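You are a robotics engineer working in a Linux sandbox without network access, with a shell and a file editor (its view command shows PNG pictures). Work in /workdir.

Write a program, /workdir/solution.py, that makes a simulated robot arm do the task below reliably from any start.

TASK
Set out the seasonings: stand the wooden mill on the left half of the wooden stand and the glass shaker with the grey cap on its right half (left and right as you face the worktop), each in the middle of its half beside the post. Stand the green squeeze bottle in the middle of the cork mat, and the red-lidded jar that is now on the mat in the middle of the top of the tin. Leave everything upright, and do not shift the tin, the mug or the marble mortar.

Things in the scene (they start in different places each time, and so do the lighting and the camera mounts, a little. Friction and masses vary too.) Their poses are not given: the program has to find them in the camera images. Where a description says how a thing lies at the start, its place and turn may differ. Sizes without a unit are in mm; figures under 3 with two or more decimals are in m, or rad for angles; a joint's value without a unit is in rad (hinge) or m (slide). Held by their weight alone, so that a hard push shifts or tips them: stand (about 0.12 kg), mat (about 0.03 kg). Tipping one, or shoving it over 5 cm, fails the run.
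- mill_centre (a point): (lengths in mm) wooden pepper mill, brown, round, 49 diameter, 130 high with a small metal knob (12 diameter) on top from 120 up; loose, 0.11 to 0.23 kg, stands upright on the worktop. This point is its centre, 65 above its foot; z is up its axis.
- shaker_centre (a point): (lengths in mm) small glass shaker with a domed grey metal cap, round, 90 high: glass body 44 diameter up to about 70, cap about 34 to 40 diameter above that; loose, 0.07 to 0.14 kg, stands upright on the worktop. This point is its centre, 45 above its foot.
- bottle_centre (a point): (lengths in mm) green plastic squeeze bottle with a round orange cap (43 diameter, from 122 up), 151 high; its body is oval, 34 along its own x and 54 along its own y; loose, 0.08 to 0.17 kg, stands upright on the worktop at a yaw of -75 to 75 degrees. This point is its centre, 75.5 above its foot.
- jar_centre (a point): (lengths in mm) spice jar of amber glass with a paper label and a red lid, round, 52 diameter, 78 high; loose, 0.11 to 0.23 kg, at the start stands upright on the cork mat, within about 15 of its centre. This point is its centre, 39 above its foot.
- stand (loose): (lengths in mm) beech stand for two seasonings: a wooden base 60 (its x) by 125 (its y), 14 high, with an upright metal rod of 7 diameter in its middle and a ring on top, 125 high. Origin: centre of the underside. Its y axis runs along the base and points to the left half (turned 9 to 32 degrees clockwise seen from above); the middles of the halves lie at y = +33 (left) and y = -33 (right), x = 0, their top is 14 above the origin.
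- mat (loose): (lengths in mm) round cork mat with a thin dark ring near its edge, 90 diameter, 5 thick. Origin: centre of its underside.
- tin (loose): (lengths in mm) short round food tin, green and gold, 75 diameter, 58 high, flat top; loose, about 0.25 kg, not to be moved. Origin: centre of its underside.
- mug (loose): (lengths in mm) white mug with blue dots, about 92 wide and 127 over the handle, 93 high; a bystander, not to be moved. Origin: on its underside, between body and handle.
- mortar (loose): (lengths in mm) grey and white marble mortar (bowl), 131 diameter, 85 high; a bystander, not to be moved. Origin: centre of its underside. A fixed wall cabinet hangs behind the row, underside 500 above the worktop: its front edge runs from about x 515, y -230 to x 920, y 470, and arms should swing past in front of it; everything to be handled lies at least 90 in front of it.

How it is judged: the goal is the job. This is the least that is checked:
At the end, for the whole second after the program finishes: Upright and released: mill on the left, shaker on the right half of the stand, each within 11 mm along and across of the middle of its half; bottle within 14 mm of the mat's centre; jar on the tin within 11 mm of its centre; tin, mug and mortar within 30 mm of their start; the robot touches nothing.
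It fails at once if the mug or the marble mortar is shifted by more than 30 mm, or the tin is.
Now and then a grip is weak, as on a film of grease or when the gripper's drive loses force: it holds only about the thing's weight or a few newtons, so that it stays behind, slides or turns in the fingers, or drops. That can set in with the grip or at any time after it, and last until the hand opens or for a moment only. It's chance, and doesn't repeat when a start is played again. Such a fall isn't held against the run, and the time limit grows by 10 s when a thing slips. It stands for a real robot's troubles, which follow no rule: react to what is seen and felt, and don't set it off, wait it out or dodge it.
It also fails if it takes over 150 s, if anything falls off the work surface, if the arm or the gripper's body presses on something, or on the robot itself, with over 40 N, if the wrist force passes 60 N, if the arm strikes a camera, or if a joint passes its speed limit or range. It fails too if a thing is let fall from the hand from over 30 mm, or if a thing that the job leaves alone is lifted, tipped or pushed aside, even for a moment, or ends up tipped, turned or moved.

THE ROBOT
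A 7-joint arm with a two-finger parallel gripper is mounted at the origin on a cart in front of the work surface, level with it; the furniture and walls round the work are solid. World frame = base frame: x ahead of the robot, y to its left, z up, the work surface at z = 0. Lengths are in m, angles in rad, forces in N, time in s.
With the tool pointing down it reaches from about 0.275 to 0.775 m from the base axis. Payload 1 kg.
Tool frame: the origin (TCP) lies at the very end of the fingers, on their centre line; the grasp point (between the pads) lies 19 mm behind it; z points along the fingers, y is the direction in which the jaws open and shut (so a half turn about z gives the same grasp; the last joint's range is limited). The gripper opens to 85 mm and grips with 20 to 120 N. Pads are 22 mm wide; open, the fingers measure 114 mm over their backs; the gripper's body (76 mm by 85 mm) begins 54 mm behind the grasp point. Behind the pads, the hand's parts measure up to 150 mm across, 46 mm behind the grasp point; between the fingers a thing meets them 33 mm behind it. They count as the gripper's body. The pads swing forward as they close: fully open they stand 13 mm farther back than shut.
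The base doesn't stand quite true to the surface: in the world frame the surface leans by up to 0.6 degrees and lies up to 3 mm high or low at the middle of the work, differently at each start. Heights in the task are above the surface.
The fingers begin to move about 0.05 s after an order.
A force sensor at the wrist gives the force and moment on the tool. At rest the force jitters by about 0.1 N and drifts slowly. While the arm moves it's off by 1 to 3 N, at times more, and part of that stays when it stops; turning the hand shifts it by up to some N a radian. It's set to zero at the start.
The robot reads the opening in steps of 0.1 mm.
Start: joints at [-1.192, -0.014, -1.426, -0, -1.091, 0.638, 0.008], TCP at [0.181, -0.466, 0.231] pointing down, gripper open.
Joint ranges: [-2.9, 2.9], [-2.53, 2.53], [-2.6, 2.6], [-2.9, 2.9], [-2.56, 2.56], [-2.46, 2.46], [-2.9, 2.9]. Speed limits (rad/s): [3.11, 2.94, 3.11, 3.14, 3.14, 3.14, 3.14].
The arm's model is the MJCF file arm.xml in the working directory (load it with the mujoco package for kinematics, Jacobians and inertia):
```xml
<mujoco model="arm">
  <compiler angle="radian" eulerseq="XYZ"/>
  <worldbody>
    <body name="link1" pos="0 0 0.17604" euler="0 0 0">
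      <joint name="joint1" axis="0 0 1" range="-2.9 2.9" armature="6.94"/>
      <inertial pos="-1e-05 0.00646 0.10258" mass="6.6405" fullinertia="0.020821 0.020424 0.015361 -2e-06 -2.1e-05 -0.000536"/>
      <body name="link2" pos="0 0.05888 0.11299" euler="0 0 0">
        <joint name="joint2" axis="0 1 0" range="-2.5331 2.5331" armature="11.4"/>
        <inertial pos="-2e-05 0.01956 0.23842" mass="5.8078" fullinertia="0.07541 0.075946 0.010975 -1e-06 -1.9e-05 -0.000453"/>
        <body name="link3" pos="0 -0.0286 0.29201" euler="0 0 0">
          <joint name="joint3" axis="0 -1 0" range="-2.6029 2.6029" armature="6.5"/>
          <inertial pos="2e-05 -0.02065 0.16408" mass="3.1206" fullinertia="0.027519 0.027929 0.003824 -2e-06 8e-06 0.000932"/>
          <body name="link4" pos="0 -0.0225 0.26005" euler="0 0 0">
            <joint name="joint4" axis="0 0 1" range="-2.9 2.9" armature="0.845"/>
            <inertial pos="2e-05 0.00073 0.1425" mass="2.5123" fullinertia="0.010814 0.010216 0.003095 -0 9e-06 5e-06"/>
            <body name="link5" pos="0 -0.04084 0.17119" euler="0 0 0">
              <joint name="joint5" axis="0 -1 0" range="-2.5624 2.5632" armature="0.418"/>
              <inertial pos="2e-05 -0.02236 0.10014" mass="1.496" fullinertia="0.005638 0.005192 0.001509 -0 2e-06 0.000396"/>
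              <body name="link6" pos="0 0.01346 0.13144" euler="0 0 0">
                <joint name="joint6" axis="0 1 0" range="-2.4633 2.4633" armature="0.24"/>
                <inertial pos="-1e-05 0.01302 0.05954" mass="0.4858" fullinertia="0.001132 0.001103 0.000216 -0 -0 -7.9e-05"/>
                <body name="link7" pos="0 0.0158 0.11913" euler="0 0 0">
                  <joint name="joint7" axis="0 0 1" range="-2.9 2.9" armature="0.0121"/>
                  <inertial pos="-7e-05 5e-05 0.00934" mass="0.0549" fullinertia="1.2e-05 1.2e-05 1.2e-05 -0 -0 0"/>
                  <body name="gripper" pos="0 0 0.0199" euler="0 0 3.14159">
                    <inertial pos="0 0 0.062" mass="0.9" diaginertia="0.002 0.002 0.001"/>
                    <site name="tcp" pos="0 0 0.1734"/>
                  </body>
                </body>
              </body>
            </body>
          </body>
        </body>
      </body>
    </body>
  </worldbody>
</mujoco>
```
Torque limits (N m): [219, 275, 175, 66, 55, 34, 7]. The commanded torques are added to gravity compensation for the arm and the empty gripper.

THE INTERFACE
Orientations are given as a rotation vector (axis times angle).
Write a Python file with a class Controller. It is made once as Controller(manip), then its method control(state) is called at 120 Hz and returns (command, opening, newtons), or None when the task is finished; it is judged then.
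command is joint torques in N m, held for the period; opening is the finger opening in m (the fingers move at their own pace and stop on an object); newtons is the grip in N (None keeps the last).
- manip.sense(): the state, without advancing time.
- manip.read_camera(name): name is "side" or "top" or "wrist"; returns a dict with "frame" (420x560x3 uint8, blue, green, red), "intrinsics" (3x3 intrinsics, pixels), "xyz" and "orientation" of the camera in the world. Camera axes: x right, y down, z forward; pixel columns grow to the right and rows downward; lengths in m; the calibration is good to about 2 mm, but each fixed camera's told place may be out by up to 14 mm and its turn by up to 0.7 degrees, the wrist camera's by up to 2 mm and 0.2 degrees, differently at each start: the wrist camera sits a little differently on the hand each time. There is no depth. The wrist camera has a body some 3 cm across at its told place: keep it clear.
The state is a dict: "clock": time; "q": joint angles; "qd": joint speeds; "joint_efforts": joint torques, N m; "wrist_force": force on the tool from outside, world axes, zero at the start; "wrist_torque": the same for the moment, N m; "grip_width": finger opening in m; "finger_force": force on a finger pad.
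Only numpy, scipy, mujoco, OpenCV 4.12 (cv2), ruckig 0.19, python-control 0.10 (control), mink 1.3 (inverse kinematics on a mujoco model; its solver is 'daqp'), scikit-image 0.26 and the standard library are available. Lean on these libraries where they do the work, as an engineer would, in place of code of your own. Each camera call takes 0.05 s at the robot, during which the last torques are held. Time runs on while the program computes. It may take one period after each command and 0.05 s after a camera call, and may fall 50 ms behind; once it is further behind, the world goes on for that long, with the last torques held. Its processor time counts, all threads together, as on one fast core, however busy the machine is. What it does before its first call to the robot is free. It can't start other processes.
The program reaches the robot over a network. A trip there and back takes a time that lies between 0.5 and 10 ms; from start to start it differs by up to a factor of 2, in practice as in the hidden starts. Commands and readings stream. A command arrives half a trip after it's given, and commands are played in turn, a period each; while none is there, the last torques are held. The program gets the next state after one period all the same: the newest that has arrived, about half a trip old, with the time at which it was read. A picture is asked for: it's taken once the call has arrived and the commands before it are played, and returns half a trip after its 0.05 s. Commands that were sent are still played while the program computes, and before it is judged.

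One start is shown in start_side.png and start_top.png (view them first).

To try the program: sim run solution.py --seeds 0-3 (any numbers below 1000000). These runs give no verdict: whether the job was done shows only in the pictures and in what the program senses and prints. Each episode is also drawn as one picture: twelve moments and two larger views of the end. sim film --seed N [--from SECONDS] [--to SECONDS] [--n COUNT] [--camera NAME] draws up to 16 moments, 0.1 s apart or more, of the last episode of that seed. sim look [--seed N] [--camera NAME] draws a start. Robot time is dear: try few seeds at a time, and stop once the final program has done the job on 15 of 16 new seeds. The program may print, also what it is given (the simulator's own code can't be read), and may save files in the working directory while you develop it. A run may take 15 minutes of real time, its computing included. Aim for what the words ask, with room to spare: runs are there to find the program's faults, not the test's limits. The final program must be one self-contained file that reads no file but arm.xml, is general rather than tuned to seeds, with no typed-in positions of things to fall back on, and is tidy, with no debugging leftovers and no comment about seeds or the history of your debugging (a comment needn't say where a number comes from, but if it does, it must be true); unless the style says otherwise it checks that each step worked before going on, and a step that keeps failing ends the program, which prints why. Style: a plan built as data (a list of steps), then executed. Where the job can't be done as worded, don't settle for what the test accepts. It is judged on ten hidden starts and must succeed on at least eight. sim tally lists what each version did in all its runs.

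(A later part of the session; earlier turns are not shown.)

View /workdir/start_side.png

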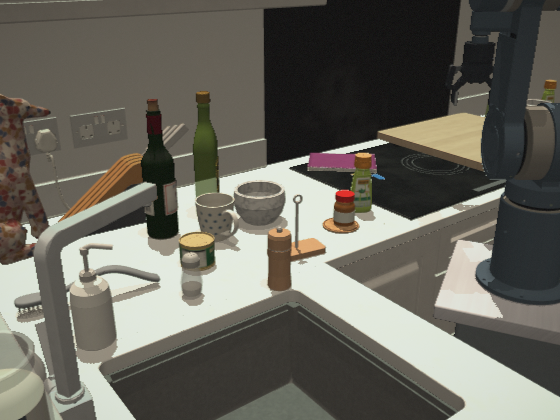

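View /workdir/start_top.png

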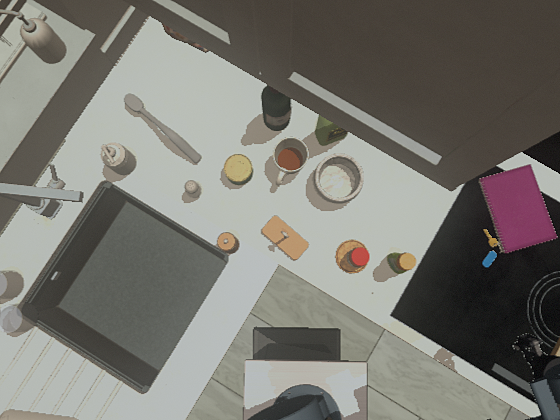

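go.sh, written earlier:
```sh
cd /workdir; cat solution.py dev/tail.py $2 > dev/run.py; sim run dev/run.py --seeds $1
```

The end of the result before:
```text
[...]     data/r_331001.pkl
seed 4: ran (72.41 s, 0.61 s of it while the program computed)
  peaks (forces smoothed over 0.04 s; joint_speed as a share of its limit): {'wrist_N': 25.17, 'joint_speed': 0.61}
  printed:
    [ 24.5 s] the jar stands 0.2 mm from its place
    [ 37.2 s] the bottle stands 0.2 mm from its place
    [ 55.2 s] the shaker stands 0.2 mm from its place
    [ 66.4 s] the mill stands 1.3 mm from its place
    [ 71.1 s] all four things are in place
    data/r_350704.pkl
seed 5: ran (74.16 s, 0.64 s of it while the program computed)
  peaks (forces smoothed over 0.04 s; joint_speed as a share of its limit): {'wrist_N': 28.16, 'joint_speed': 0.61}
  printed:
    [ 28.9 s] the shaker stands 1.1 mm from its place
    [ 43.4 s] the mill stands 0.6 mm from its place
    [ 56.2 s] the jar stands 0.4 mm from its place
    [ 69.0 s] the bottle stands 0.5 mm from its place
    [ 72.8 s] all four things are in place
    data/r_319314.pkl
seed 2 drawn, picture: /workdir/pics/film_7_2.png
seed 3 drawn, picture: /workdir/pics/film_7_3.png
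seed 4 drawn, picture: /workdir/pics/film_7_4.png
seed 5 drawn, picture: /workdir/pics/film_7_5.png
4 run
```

```bash
cd /workdir; python dev/scores.py data/r_*.pkl; cat > dev/sig.py <<'E'
import pickle,sys,numpy as np,matplotlib.pyplot as P
F=sys.argv[1:];f,a=P.subplots(len(F),1,figsize=(18,2.4*len(F)),squeeze=False)
for x,fn in zip(a[:,0],F):
    L=pickle.load(open(fn,'rb'))[2];x.plot(L[:,0],L[:,17],L[:,0],L[:,21]*1e3,L[:,0],L[:,22],lw=.8);x.set_ylabel(fn[7:13]);x.grid()
P.tight_layout();P.savefig('m.png')
E
python dev/sig.py data/r_328907.pkl data/r_331001.pkl data/r_350704.pkl data/r_319314.pkl
```

View /workdir/m.png

```text
bottle [0.55, 0.58, 0.62, 0.64, 0.76, 0.8, 0.82, 0.87, 0.87, 0.87, 0.88, 0.88] 0.94
stand [0.82, 0.82, 0.85, 0.89, 0.89, 0.89, 0.9, 0.92, 0.92, 0.92, 0.92, 0.92] 0.95
jar [0.91, 0.92, 0.93, 0.94, 0.94, 0.94, 0.94, 0.95, 0.95, 0.95, 0.95, 0.96] 0.98
mill [0.81, 0.82, 0.87, 0.88, 0.88, 0.89, 0.91, 0.92, 0.92, 0.94, 0.94, 0.95] 0.98
tin [0.77, 0.84, 0.88, 0.89, 0.89, 0.89, 0.89, 0.89, 0.89, 0.89, 0.93, 0.93] 0.97
shaker [0.59, 0.65, 0.73, 0.74, 0.74, 0.75, 0.75, 0.75, 0.79, 0.8, 0.86, 0.87] 0.96
holes [7, 7, 7, 7, 7, 7, 7, 7, 7, 7, 7, 7] 10
mat [0.9, 0.93, 0.94, 0.95, 0.95] 0.95
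```

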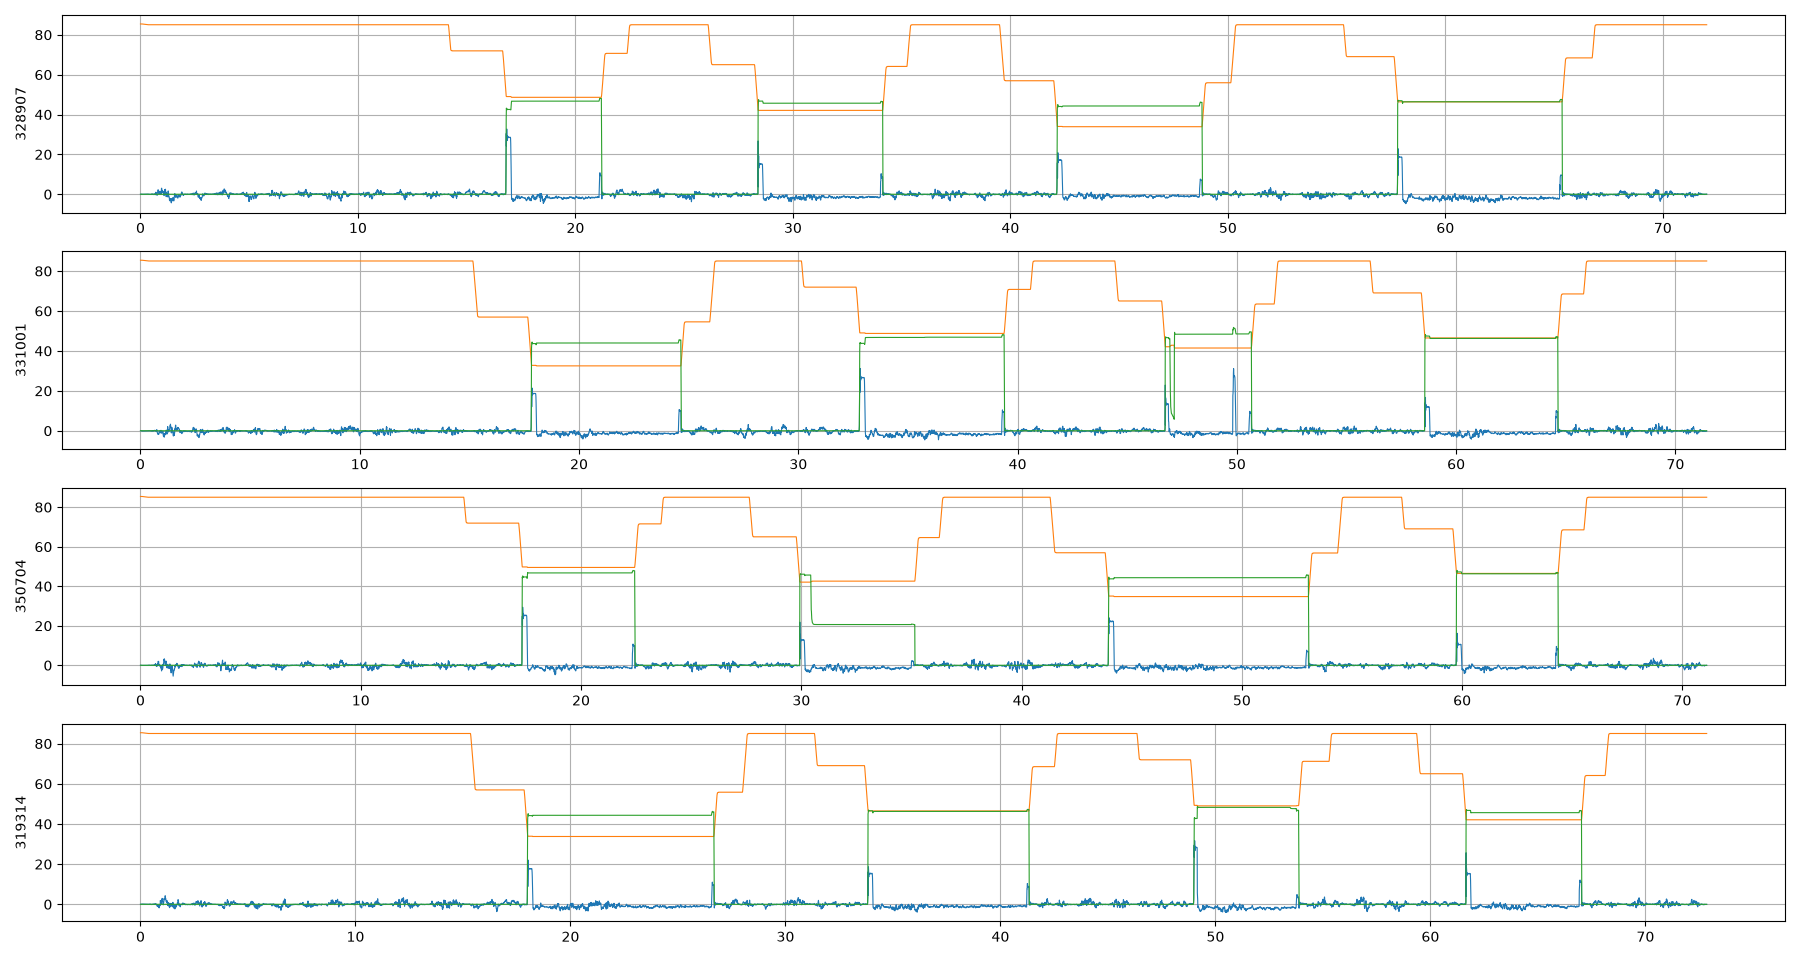

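```bash
cd /workdir; bash dev/go.sh 6-11 | tee out.txt | grep -v drawn; python dev/sig.py $(grep -o 'data/r_.*pkl' out.txt)
```

View /workdir/m.png

```text
seed 6: ran (68.18 s, 0.65 s of it while the program computed)
  peaks (forces smoothed over 0.04 s; joint_speed as a share of its limit): {'wrist_N': 27.0, 'joint_speed': 0.61}
  printed:
    [ 23.7 s] the jar stands 0.4 mm from its place
    [ 35.2 s] the bottle stands 0.4 mm from its place
    [ 48.9 s] the shaker stands 0.4 mm from its place
    [ 62.9 s] the mill stands 1.0 mm from its place
    [ 66.9 s] all four things are in place
    data/r_333997.pkl
seed 7: ran (66.7 s, 0.63 s of it while the program computed)
  peaks (forces smoothed over 0.04 s; joint_speed as a share of its limit): {'wrist_N': 25.36, 'joint_speed': 0.61}
  printed:
    [ 24.9 s] the shaker stands 0.5 mm from its place
    [ 37.7 s] the mill stands 1.4 mm from its place
    [ 50.5 s] the jar stands 0.6 mm from its place
    [ 62.0 s] the bottle stands 0.6 mm from its place
    [ 65.4 s] all four things are in place
    data/r_330699.pkl
seed 8: ran (23.43 s, 0.77 s of it while the program computed)
  peaks (forces smoothed over 0.04 s; joint_speed as a share of its limit): {'wrist_N': 0.92, 'joint_speed': 0.6}
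  printed:
    [ 15.0 s] put shaker: the shaker isn't seen standing where it should be
    [ 17.4 s] put shaker: the shaker isn't seen standing where it should be
    [ 19.8 s] put shaker: the shaker isn't seen standing where it should be
    [ 22.1 s] put shaker: the shaker isn't seen standing where it should be
    [ 22.1 s] giving up after 4 attempts to put shaker: the shaker isn't seen standing where it should be
    data/r_322935.pkl
seed 9: ran (71.03 s, 0.58 s of it while the program computed)
  peaks (forces smoothed over 0.04 s; joint_speed as a share of its limit): {'wrist_N': 22.94, 'joint_speed': 0.61}
  printed:
    [ 27.5 s] the shaker stands 0.7 mm from its place
    [ 39.5 s] the jar stands 0.2 mm from its place
    [ 53.6 s] the mill stands 0.8 mm from its place
    [ 65.5 s] the bottle stands 2.1 mm from its place
    [ 69.7 s] all four things are in place
    data/r_331772.pkl
seed 10: ran (79.39 s, 0.68 s of it while the program computed)
  peaks (forces smoothed over 0.04 s; joint_speed as a share of its limit): {'wrist_N': 25.91, 'joint_speed': 0.61}
  printed:
    [ 26.0 s] the shaker stands 1.6 mm from its place
    [ 32.0 s] put mill: the mill slipped out of the fingers
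    [ 47.9 s] the mill stands 1.1 mm from its place
    [ 60.7 s] the jar stands 0.6 mm from its place
    [ 74.9 s] the bottle stands 1.1 mm from its place
    [ 78.1 s] all four things are in place
    data/r_342472.pkl
seed 11: ran (69.85 s, 0.66 s of it while the program computed)
  peaks (forces smoothed over 0.04 s; joint_speed as a share of its limit): {'wrist_N': 29.71, 'joint_speed': 0.61}
  printed:
    [ 23.9 s] the jar stands 0.5 mm from its place
    [ 35.4 s] the bottle stands 2.6 mm from its place
    [ 49.0 s] the shaker stands 0.4 mm from its place
    [ 64.5 s] the mill stands 1.1 mm from its place
    [ 68.5 s] all four things are in place
    data/r_309875.pkl
6 run
```

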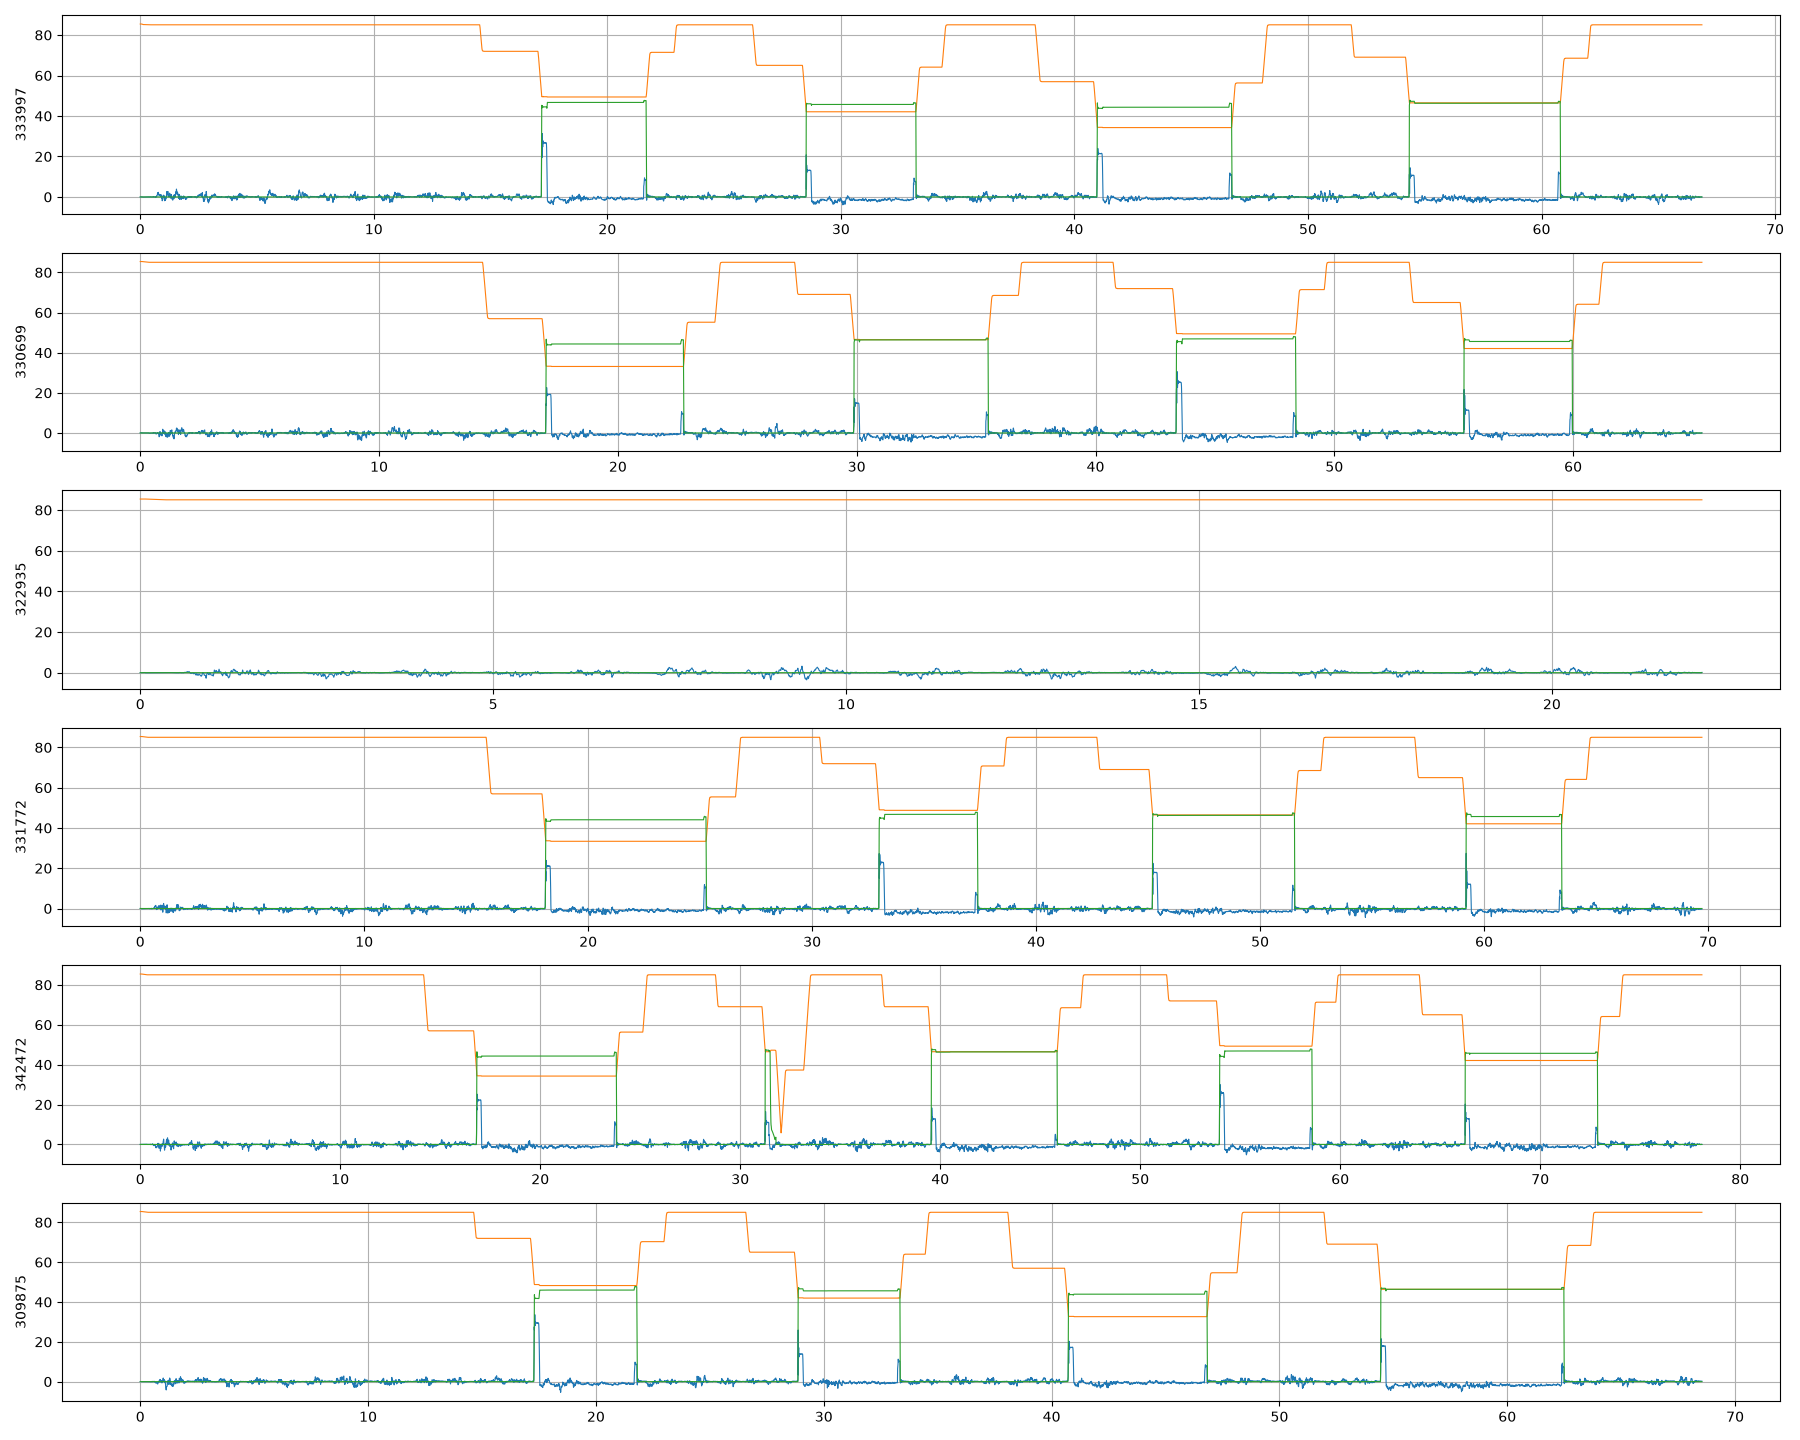

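```bash
cd /workdir; python dev/scores.py data/r_322935.pkl; python dev/scores.py data/r_*.pkl; python dev/crops.py data/r_322935.pkl data/r_309875.pkl data/r_331772.pkl
```

View /workdir/m2.png

```text
bottle [0.87] 0.87
tin [0.8, 0.83, 0.92] 0.92
jar [0.9] 0.9
mill [0.96] 0.96
stand [0.9, 0.9, 0.9, 0.91, 0.92] 0.92
shaker [0.21, 0.21, 0.23, 0.23, 0.24, 0.24, 0.24, 0.24, 0.55] 0.55
holes [7, 7, 7, 7, 7, 7, 7, 7, 7] 7
mill [0.81, 0.82, 0.85, 0.85, 0.87, 0.88, 0.88, 0.88, 0.89, 0.89, 0.9, 0.9] 0.98
tin [0.77, 0.8, 0.83, 0.84, 0.86, 0.86, 0.87, 0.87, 0.88, 0.89, 0.89, 0.89] 0.97
jar [0.9, 0.9, 0.91, 0.92, 0.93, 0.93, 0.93, 0.94, 0.94, 0.94, 0.94, 0.94] 0.98
bottle [0.48, 0.55, 0.58, 0.62, 0.64, 0.68, 0.68, 0.68, 0.76, 0.79, 0.8, 0.8] 0.95
stand [0.82, 0.82, 0.84, 0.85, 0.85, 0.85, 0.87, 0.88, 0.89, 0.89, 0.89, 0.89] 0.95
shaker [0.21, 0.21, 0.23, 0.23, 0.24, 0.24, 0.24, 0.24, 0.55, 0.59, 0.65, 0.7] 0.96
holes [7, 7, 7, 7, 7, 7, 7, 7, 7, 7, 7, 7] 10
mat [0.9, 0.93, 0.94, 0.94, 0.94, 0.95, 0.95, 0.95, 0.95, 0.97] 0.97
```

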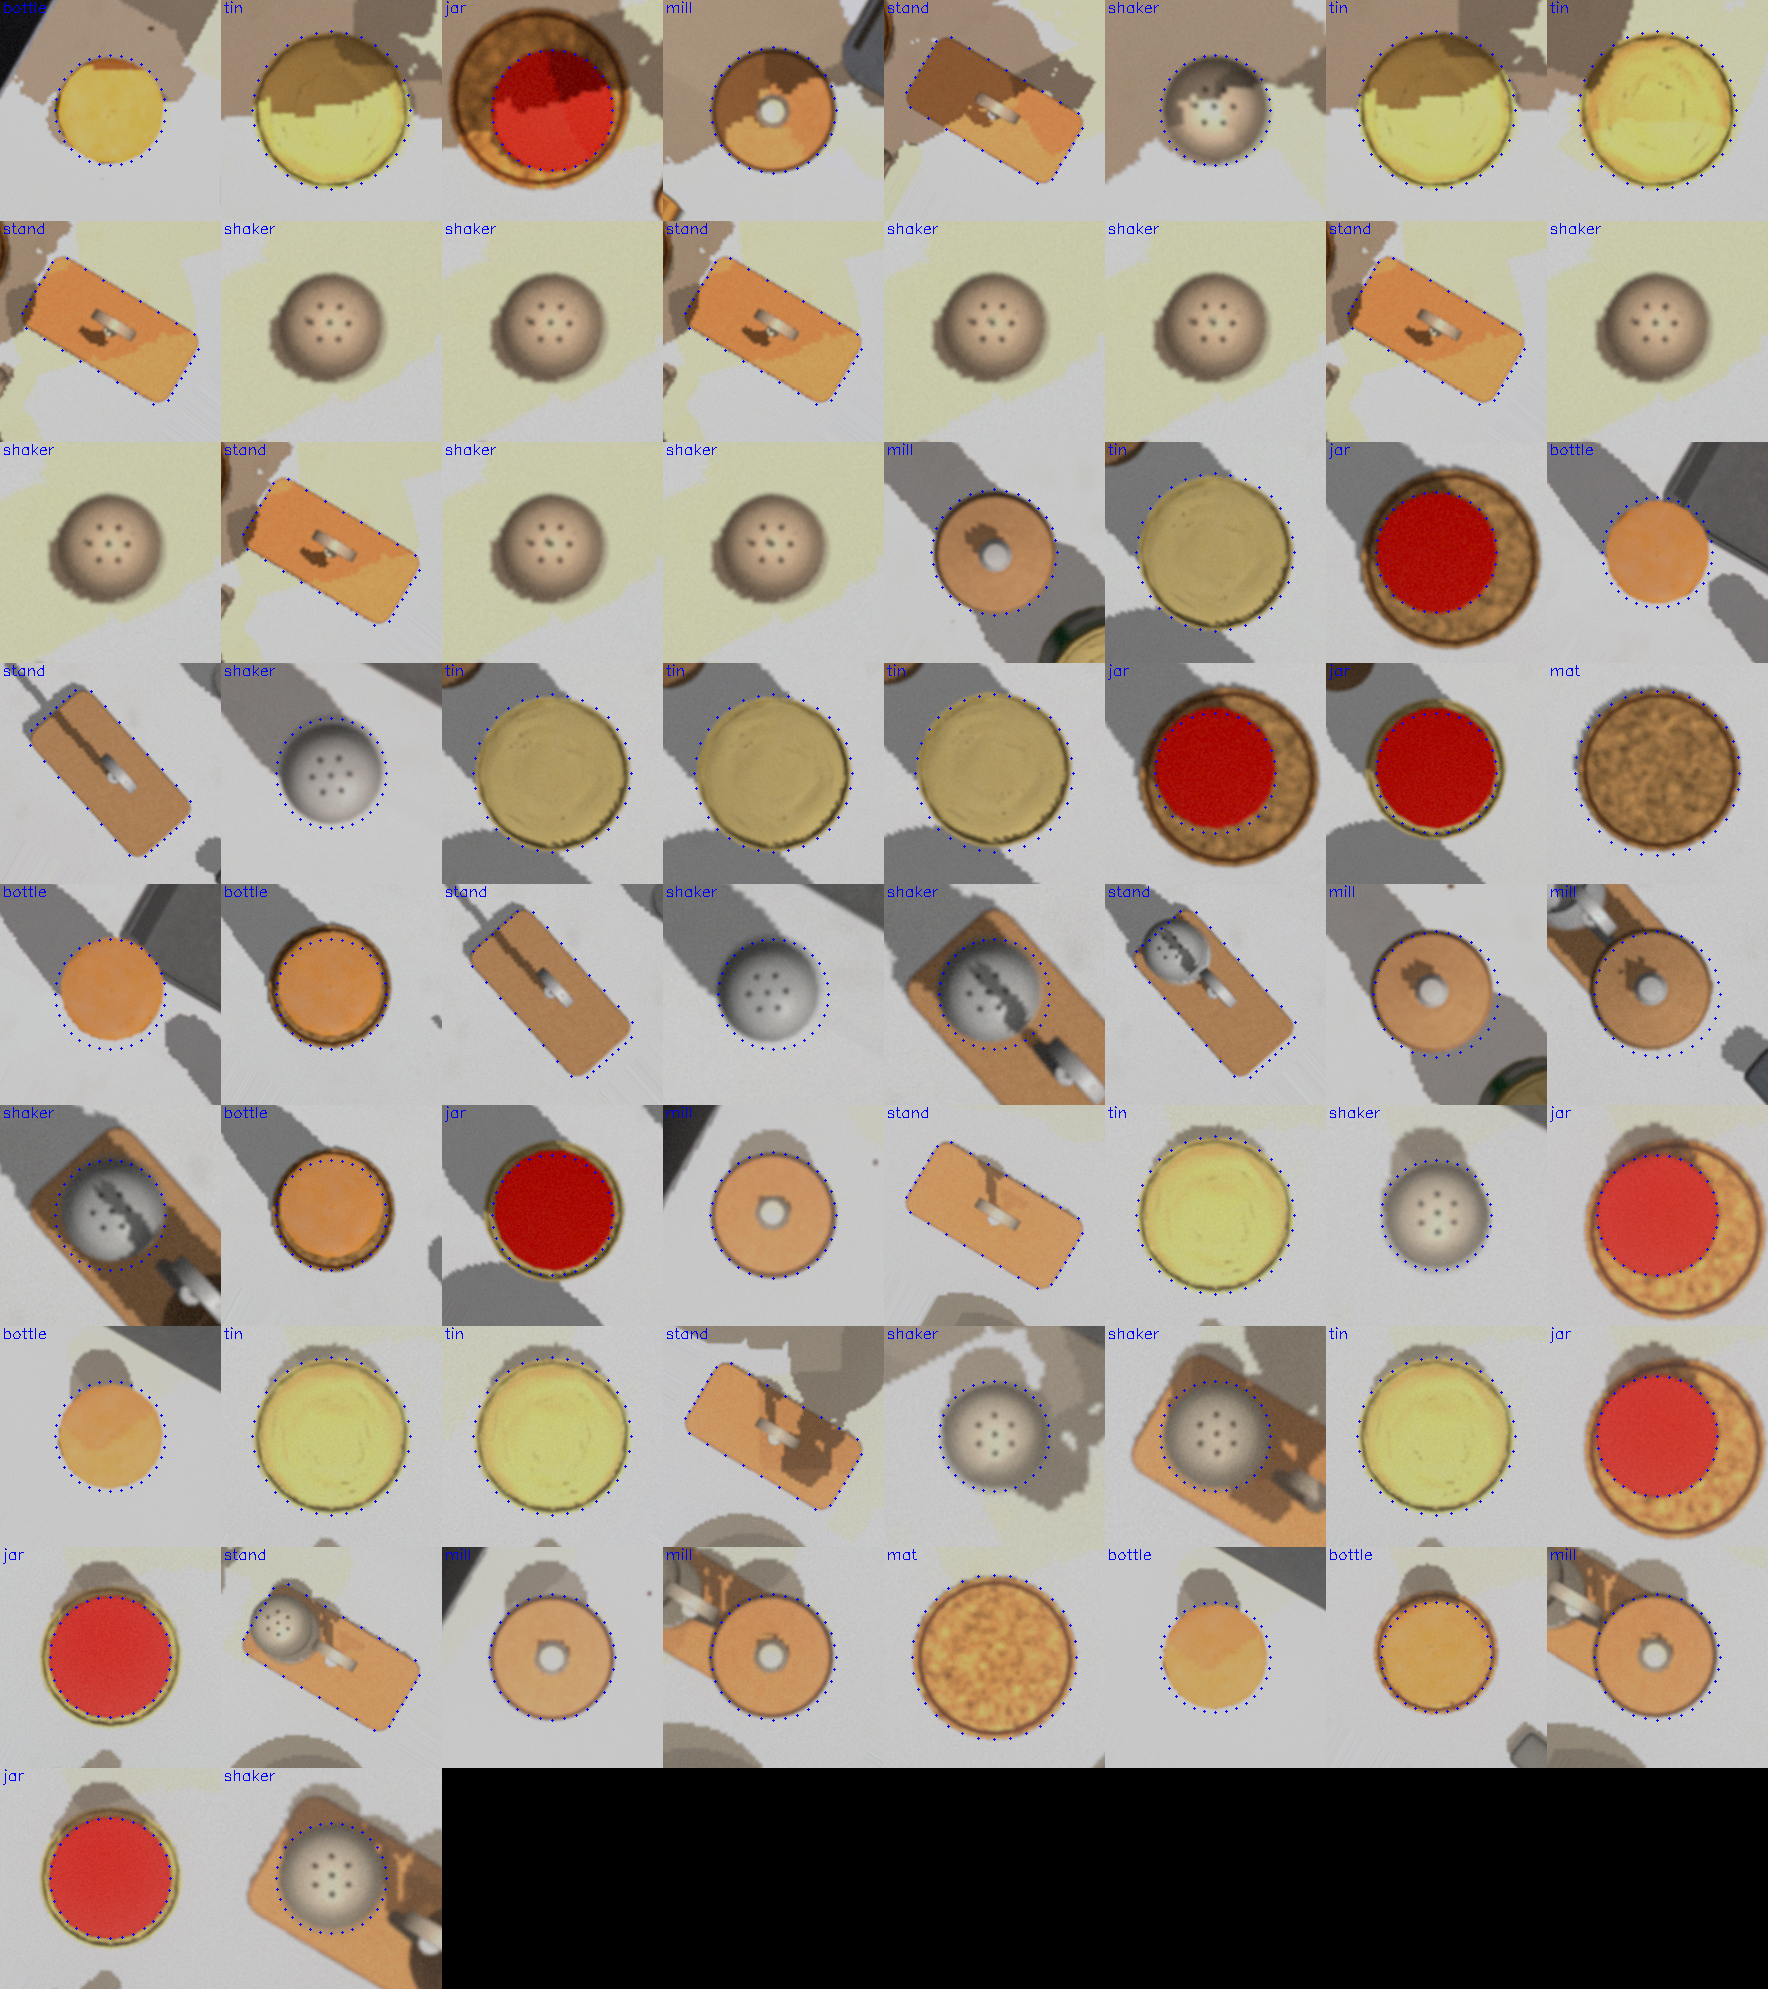

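```bash
cd /workdir; PYTHONPATH=dev python - <<'E'
from ed import *
rep('ramp(saturation, 0.32, 0.2)','ramp(saturation, 0.48, 0.32)')
rep('"wood": (14, 46), "orange": (18, 54), "gold": (39, 72)','"wood": (12, 48), "orange": (16, 56), "gold": (34, 75)')
rep('circle(0.021)','circle(0.0203)')
rep('''    ceiling = np.where(lean_needed(points) > 0,''','''    ceiling = np.where(lean_needed(points) > 0.07,''')
between('def choose_yaw(','def carry_heights(','''def hand_rooms(scene, name, pose, yaws):
    """Room between the open hand round a thing and each obstacle (rows), at each yaw (columns)."""
    shape = SHAPES[name]
    centres, radii, tops = (np.array(column) for column in zip(*obstacles(scene, name)))
    x, y = (np.abs((centres - pose.xy) @ unit(yaws + angle).T) for angle in (0, np.pi / 2))
    rooms = np.full(x.shape, np.inf)
    for start, width, span in hand_boxes(shape.grip_width + PLAY):
        room = np.hypot((x - width).clip(0), (y - span).clip(0)) - radii[:, None]
        room[tops + 0.006 < pose.base + shape.grip_z + start] = np.inf
        rooms = np.minimum(rooms, room)
    return rooms


def choose_yaw(scene, name, pose, preferred):
    """The hand's yaw that leaves most room round a thing at the given pose."""
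    crowding = ((1 - hand_rooms(scene, name, pose, YAWS) / 0.025).clip(0) ** 2).sum(0)
    beyond_wrist = np.abs(YAWS - heading(pose.xy)) > 2.5
    return YAWS[np.argmin(crowding + 0.02 * np.abs(YAWS - preferred) + 100 * beyond_wrist)]


''')
rep('''def route(''','''def is_free_spot(scene, name, xy):
    """Whether a thing can be stood on the worktop here and be picked up again."""
    height, uneven = carry_heights(scene, name, xy)
    return not uneven and height >= CARRY_HEIGHT and hand_rooms(scene, name, Pose(xy), YAWS).min(0).max() > 0.012


def route(''')
rep('''PERIOD = ''','''SQUARE_YAW = np.arctan2(-FORWARD[1], -FORWARD[0])  # wrist camera towards the cabinet
YAWS = SQUARE_YAW + np.radians(np.arange(-102, 103, 3))

PERIOD = ''')
import ed
ed.s=ed.s.replace('heading(-FORWARD)','SQUARE_YAW')
rep('''[Step("confirm", name) for name in order[-2::-1]]''','''[Step("confirm", name) for name in order[-2::-1]]''')
between('    # -- looking','    def calibrate(','''    # -- looking

    def view_from(self, xy, yaw):
        """The wrist camera's picture with the hand hovering over xy."""
        yield from self.arm.follow(np.r_[xy, HOVER, yaw], FAST)
        yield from self.arm.wait(0.12)
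        view = View(self.manip.read_camera("wrist"), -turn(yaw) @ self.camera_error)
        yield
        return view

    def look(self, name, guess, yaw, spreads):
        """Measure a thing from straight above, where its height doesn't matter; None if it
        isn't seen. A second yaw gives a second chance, with the arm's shadow elsewhere."""
        for side in (yaw, yaw - np.copysign(0.9, yaw)):
            view = yield from self.view_from(guess.xy - CAMERA_OFFSET * unit(side), side)
            for spread in spreads:
                pose = measure(view, name, guess, spread)
                yield
                if pose:
                    return pose
        return None

    def survey(self, _):
        """Find everything in the top view, and have a close look at each thing to be handled."""
        yield from self.arm.follow(self.home, FAST)
        view = View(self.manip.read_camera("top"))
        rough, options = {}, {}
        for name in ("jar", "tin", "stand", "mortar", "mug", "mill", "bottle", "shaker"):
            options[name] = candidates(view, name, rough, 4)
            if not options[name]:
                raise StepFailed(f"the top camera doesn't show the {name}")
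            rough[name] = options[name][0]
            yield
        self.scene, shifts = {}, []
        for name in sorted(set(rough) - set(BYSTANDERS), key=lambda n: rough[n].xy @ ALONG):
            for option in options[name]:
                guess = replace(option, xy=option.xy + (np.median(shifts, 0) if shifts else 0),
                                base=SHAPES["mat"].height if name == "jar" else 0.0)
                pose = yield from self.look(name, guess, SQUARE_YAW, [0.045])
                if pose:
                    self.scene[name] = pose
                    shifts.append(pose.xy - option.xy)
                    break
            else:
                raise StepFailed(f"the wrist camera doesn't show the {name}")
        for name in BYSTANDERS:
            self.scene[name] = replace(rough[name], xy=rough[name].xy + np.median(shifts, 0))
        self.scene["mat"] = Pose(self.scene["jar"].xy)  # measured once the jar is off it

''')
between('    def calibrate(',None,'''    def calibrate(self, name):
        """Find the wrist camera's mounting error by seeing a thing at two yaws."""
        seen = []
        for yaw in (SQUARE_YAW, SQUARE_YAW + 1.5):
            pose = yield from self.locate(name, yaw)
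            seen.append((pose, turn(self.arm.pose()[3])))
        (first, first_turn), (second, second_turn) = seen
        error = np.linalg.solve(second_turn - first_turn, second.xy - first.xy)
        if np.linalg.norm(error) > 0.006:
            raise StepFailed(f"the two views of the {name} disagree")
        self.camera_error += error
        self.scene[name] = first
        self.scene = {n: replace(pose, xy=pose.xy - first_turn @ error) for n, pose in self.scene.items()}

    def locate(self, name, yaw):
        """Measure a thing again, at or near where it was last known to be."""
        guess = self.scene[name]
        for _ in range(3):
            pose = yield from self.look(name, guess, yaw, [0.025, 0.08])
            if pose is None:
                break
            if name in PLACES:
                pose = replace(pose, base=support_height(self.scene, pose.xy))
            if np.linalg.norm(pose.xy - guess.xy) < 0.02 and pose.base == guess.base:
                self.scene[name] = pose
                return pose
            guess = pose
        raise StepFailed(f"the {name} isn't seen standing where it should be")

    def inspect(self, name, preferred_yaw):
        """Locate a thing and bring the hand over it, turned for gripping. From there the camera
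        sees it at a slant: the two views agree only if its top is at the upright height."""
        yaw = choose_yaw(self.scene, name, self.scene[name], preferred_yaw)
        pose = yield from self.locate(name, yaw)
        view = yield from self.view_from(pose.xy, choose_yaw(self.scene, name, pose, yaw))
        slanted = measure(view, name, pose, 0.015)
        if slanted is None or np.linalg.norm(slanted.xy - pose.xy) > 0.008:
            raise StepFailed(f"the {name} isn't standing upright")

    # -- handling

    def withdraw(self):
        """Let go, if need be, and rise clear of everything."""
        if self.arm.opening == 0:
            yield from self.arm.fingers(self.arm.state["grip_width"] + PLAY)
        yield from self.arm.move_z(HOVER, BRISK)
        self.arm.opening = FULL_OPENING

    def grip_lost(self):
        return self.arm.state["grip_width"] < LOST_WIDTH

    def grip_weak(self):
        """Whether the fingers' force has sagged at any time since they closed."""
        self.sagged |= self.arm.state["finger_force"] < 0.7 * GRIP_FORCE
        return self.sagged

    def check_grip(self, name):
        if self.grip_lost():
            xy = self.arm.pose()[:2]
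            self.scene[name] = Pose(xy, base=support_height(self.scene, xy))
            raise StepFailed(f"the {name} slipped out of the fingers")

    def grip(self, name):
        """Come down on the thing below the hand and close the fingers on it."""
        arm, shape, pose = self.arm, SHAPES[name], self.scene[name]
        arm.opening = shape.grip_width + PLAY
        yield from arm.move_z(pose.base + shape.height + 0.015, BRISK)
        if (yield from arm.move_z(pose.base + shape.grip_z, 0.08, arm.push_guard(8))):
            raise StepFailed(f"the hand met something on its way down to the {name}")
        yield from arm.fingers(0)
        self.sagged = False
        if abs(arm.state["grip_width"] - shape.grip_width) > 0.01:
            raise StepFailed(f"the fingers closed to {arm.state['grip_width']:.3f} m, which isn't the {name}")

    def carry(self, name, end, yaw):
        """Lift the held thing and take it to above end. If the grip weakens, it is set down
        again: where it came from, or on the first free spot along the way."""
        arm, origin = self.arm, self.scene[name]
        path = route(self.scene, name, origin.xy, end)[0] + [0, 0, SHAPES[name].grip_z]
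        yaws = np.linspace(arm.pose()[3], yaw, len(path))

        def free_ahead():
            here = np.linalg.norm(path[:, :2] - arm.pose()[:2], axis=1).argmin()
            return all(is_free_spot(self.scene, name, path[min(here + i, len(path) - 1), :2]) for i in (0, 4))

        if (yield from arm.move_z(path[0, 2], CARRY_SPEED, lambda: self.grip_lost() or self.grip_weak())):
            self.check_grip(name)
            spot = origin
        elif (yield from arm.follow(np.c_[path, yaws], CARRY_SPEED,
                                    lambda: self.grip_lost() or (self.grip_weak() and free_ahead()))):
            self.check_grip(name)
            pose = arm.pose()
            spot = Pose(pose[:2])
            if hand_rooms(self.scene, name, spot, pose[3:]).min() < 0.012:
                yield from arm.follow(np.r_[pose[:3], choose_yaw(self.scene, name, spot, pose[3])], CARRY_SPEED)
        else:
            return
        yield from self.set_down(name, spot)
        raise StepFailed(f"the grip on the {name} went weak, so it was set down")

    def lower(self, name, foot, speed):
        """Lower the held thing to a height, or until it stands: it may have slid in the fingers."""
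        arm = self.arm
        yield from arm.wait(0.05)
        pushed = arm.push_guard(TOUCH_FORCE)
        z = min(foot + SHAPES[name].grip_z, arm.pose()[2])
        touched = yield from arm.move_z(z, speed, lambda: pushed() or self.grip_lost())
        self.check_grip(name)
        return touched

    def set_down(self, name, place):
        """Lower the held thing to just above its place, move it in, stand it there and let go."""
        arm = self.arm
        if (yield from self.lower(name, place.base + SKIM, SLOW)):
            yield from arm.move_z(arm.pose()[2] + 0.004, SLOW)
        yield from arm.follow(np.r_[place.xy, arm.pose()[2:]], SLOW)
        yield from self.lower(name, place.base - 0.008, CREEP)
        arm.hold(arm.state["q"])
        self.scene[name] = place
        yield from self.withdraw()

    def offset(self, name):
        """How far a thing is from its place."""
        return np.linalg.norm(self.scene[name].xy - goal(self.scene, name)[0].xy)

    def put(self, name):
        """Move a thing to its place, unless it is there, and see that it stands there."""
        scene, support = self.scene, PLACES[name][0]
        yaw = choose_yaw(scene, name, scene[name], SQUARE_YAW)
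        yaw = choose_yaw(scene, name, goal(scene, name)[0], yaw)
        if np.linalg.norm(scene[name].xy - scene[support].xy) > SHAPES[support].radius + 0.01:
            yield from self.locate(support, yaw)  # not while the thing hides it
        place, approach = goal(scene, name)
        yield from self.inspect(name, yaw)
        if self.offset(name) > TOLERANCE:
            yield from self.grip(name)
            if self.offset(name) < 0.025:
                yield from self.arm.move_z(place.base + SKIM + SHAPES[name].grip_z, SLOW)
            else:
                yield from self.carry(name, approach, yaw)
            yield from self.set_down(name, place)
            yield from self.inspect(name, yaw)
        result = f"the {name} stands {1000 * self.offset(name):.1f} mm from its place"
        if self.offset(name) > TOLERANCE:
            raise StepFailed(result)
        self.say(result)
''')
rep('''    return [Step("put", name) for name in order] + [Step("confirm", name) for name in order[-2::-1]]''','''    return [Step("put", name) for name in order + order[-2::-1]]''')
rep('''"""Put the things in place in the order with the safest carries, then check them all again."""''','''"""Put the things in place in the order with the safest carries, then go back over the earlier
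    ones: "put" only looks at a thing that is still in its place."""''')
rep('''        self.program = self.run()''','''        self.home = None
        self.sagged = False
        self.program = self.run()''')
rep('''    def run(self):
''','''    def run(self):
        self.home = self.arm.pose()
''')
rep('MARGIN = 0.008','SKIM = 0.007  # height of the last sideways move\nMARGIN = 0.008')
rep('TOUCH_FORCE = 3.5','TOUCH_FORCE = 3.5\nLOST_WIDTH = 0.025  # narrower than anything is gripped')
rep('ATTEMPTS = 4','ATTEMPTS = 5')
save()
E
python dev/scores.py data/r_*.pkl; python dev/scenes.py; python - <<'E'
import sys,pickle,time;sys.path.insert(0,'.')
from solution import *
S=pickle.load(open('data/scenes.pkl','rb'));sc=S[0]
t=time.time()
for i in range(20):is_free_spot(sc,'mill',np.array([.4,0.]))
print((time.time()-t)/20,is_free_spot(sc,'mill',np.array([.4,0.])))
print([ (k+1) for k,s in enumerate(S) if min(np.linalg.norm(s['shaker'].xy-s[n].xy) for n in('mill','bottle'))<.08])
E
```

```text
mill [0.81, 0.82, 0.85, 0.85, 0.87, 0.88, 0.88, 0.88, 0.89, 0.89, 0.9, 0.9] 0.98
tin [0.86, 0.86, 0.87, 0.87, 0.88, 0.89, 0.89, 0.89, 0.89, 0.89, 0.89, 0.89] 0.97
jar [0.9, 0.9, 0.91, 0.92, 0.93, 0.93, 0.93, 0.94, 0.94, 0.94, 0.94, 0.94] 0.98
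bottle [0.46, 0.54, 0.66, 0.68, 0.71, 0.73, 0.78, 0.78, 0.83, 0.85, 0.86, 0.87] 0.97
stand [0.82, 0.82, 0.84, 0.85, 0.85, 0.85, 0.87, 0.88, 0.89, 0.89, 0.89, 0.89] 0.95
shaker [0.7, 0.72, 0.73, 0.74, 0.74, 0.75, 0.75, 0.75, 0.78, 0.78, 0.79, 0.79] 0.96
holes [7, 7, 7, 7, 7, 7, 7, 7, 7, 7, 7, 7] 10
mat [0.9, 0.93, 0.94, 0.94, 0.94, 0.95, 0.95, 0.95, 0.95, 0.97] 0.97
0.00040950775146484373 True
[35]
Traceback (most recent call last):
  File "/workdir/dev/scenes.py", line 16, in <module>
    for n in SHAPES: sc[n]=candidates(v,n,sc,3)[0]
                           ~~~~~~~~~~~~~~~~~~~~^^^
IndexError: list index out of range
```

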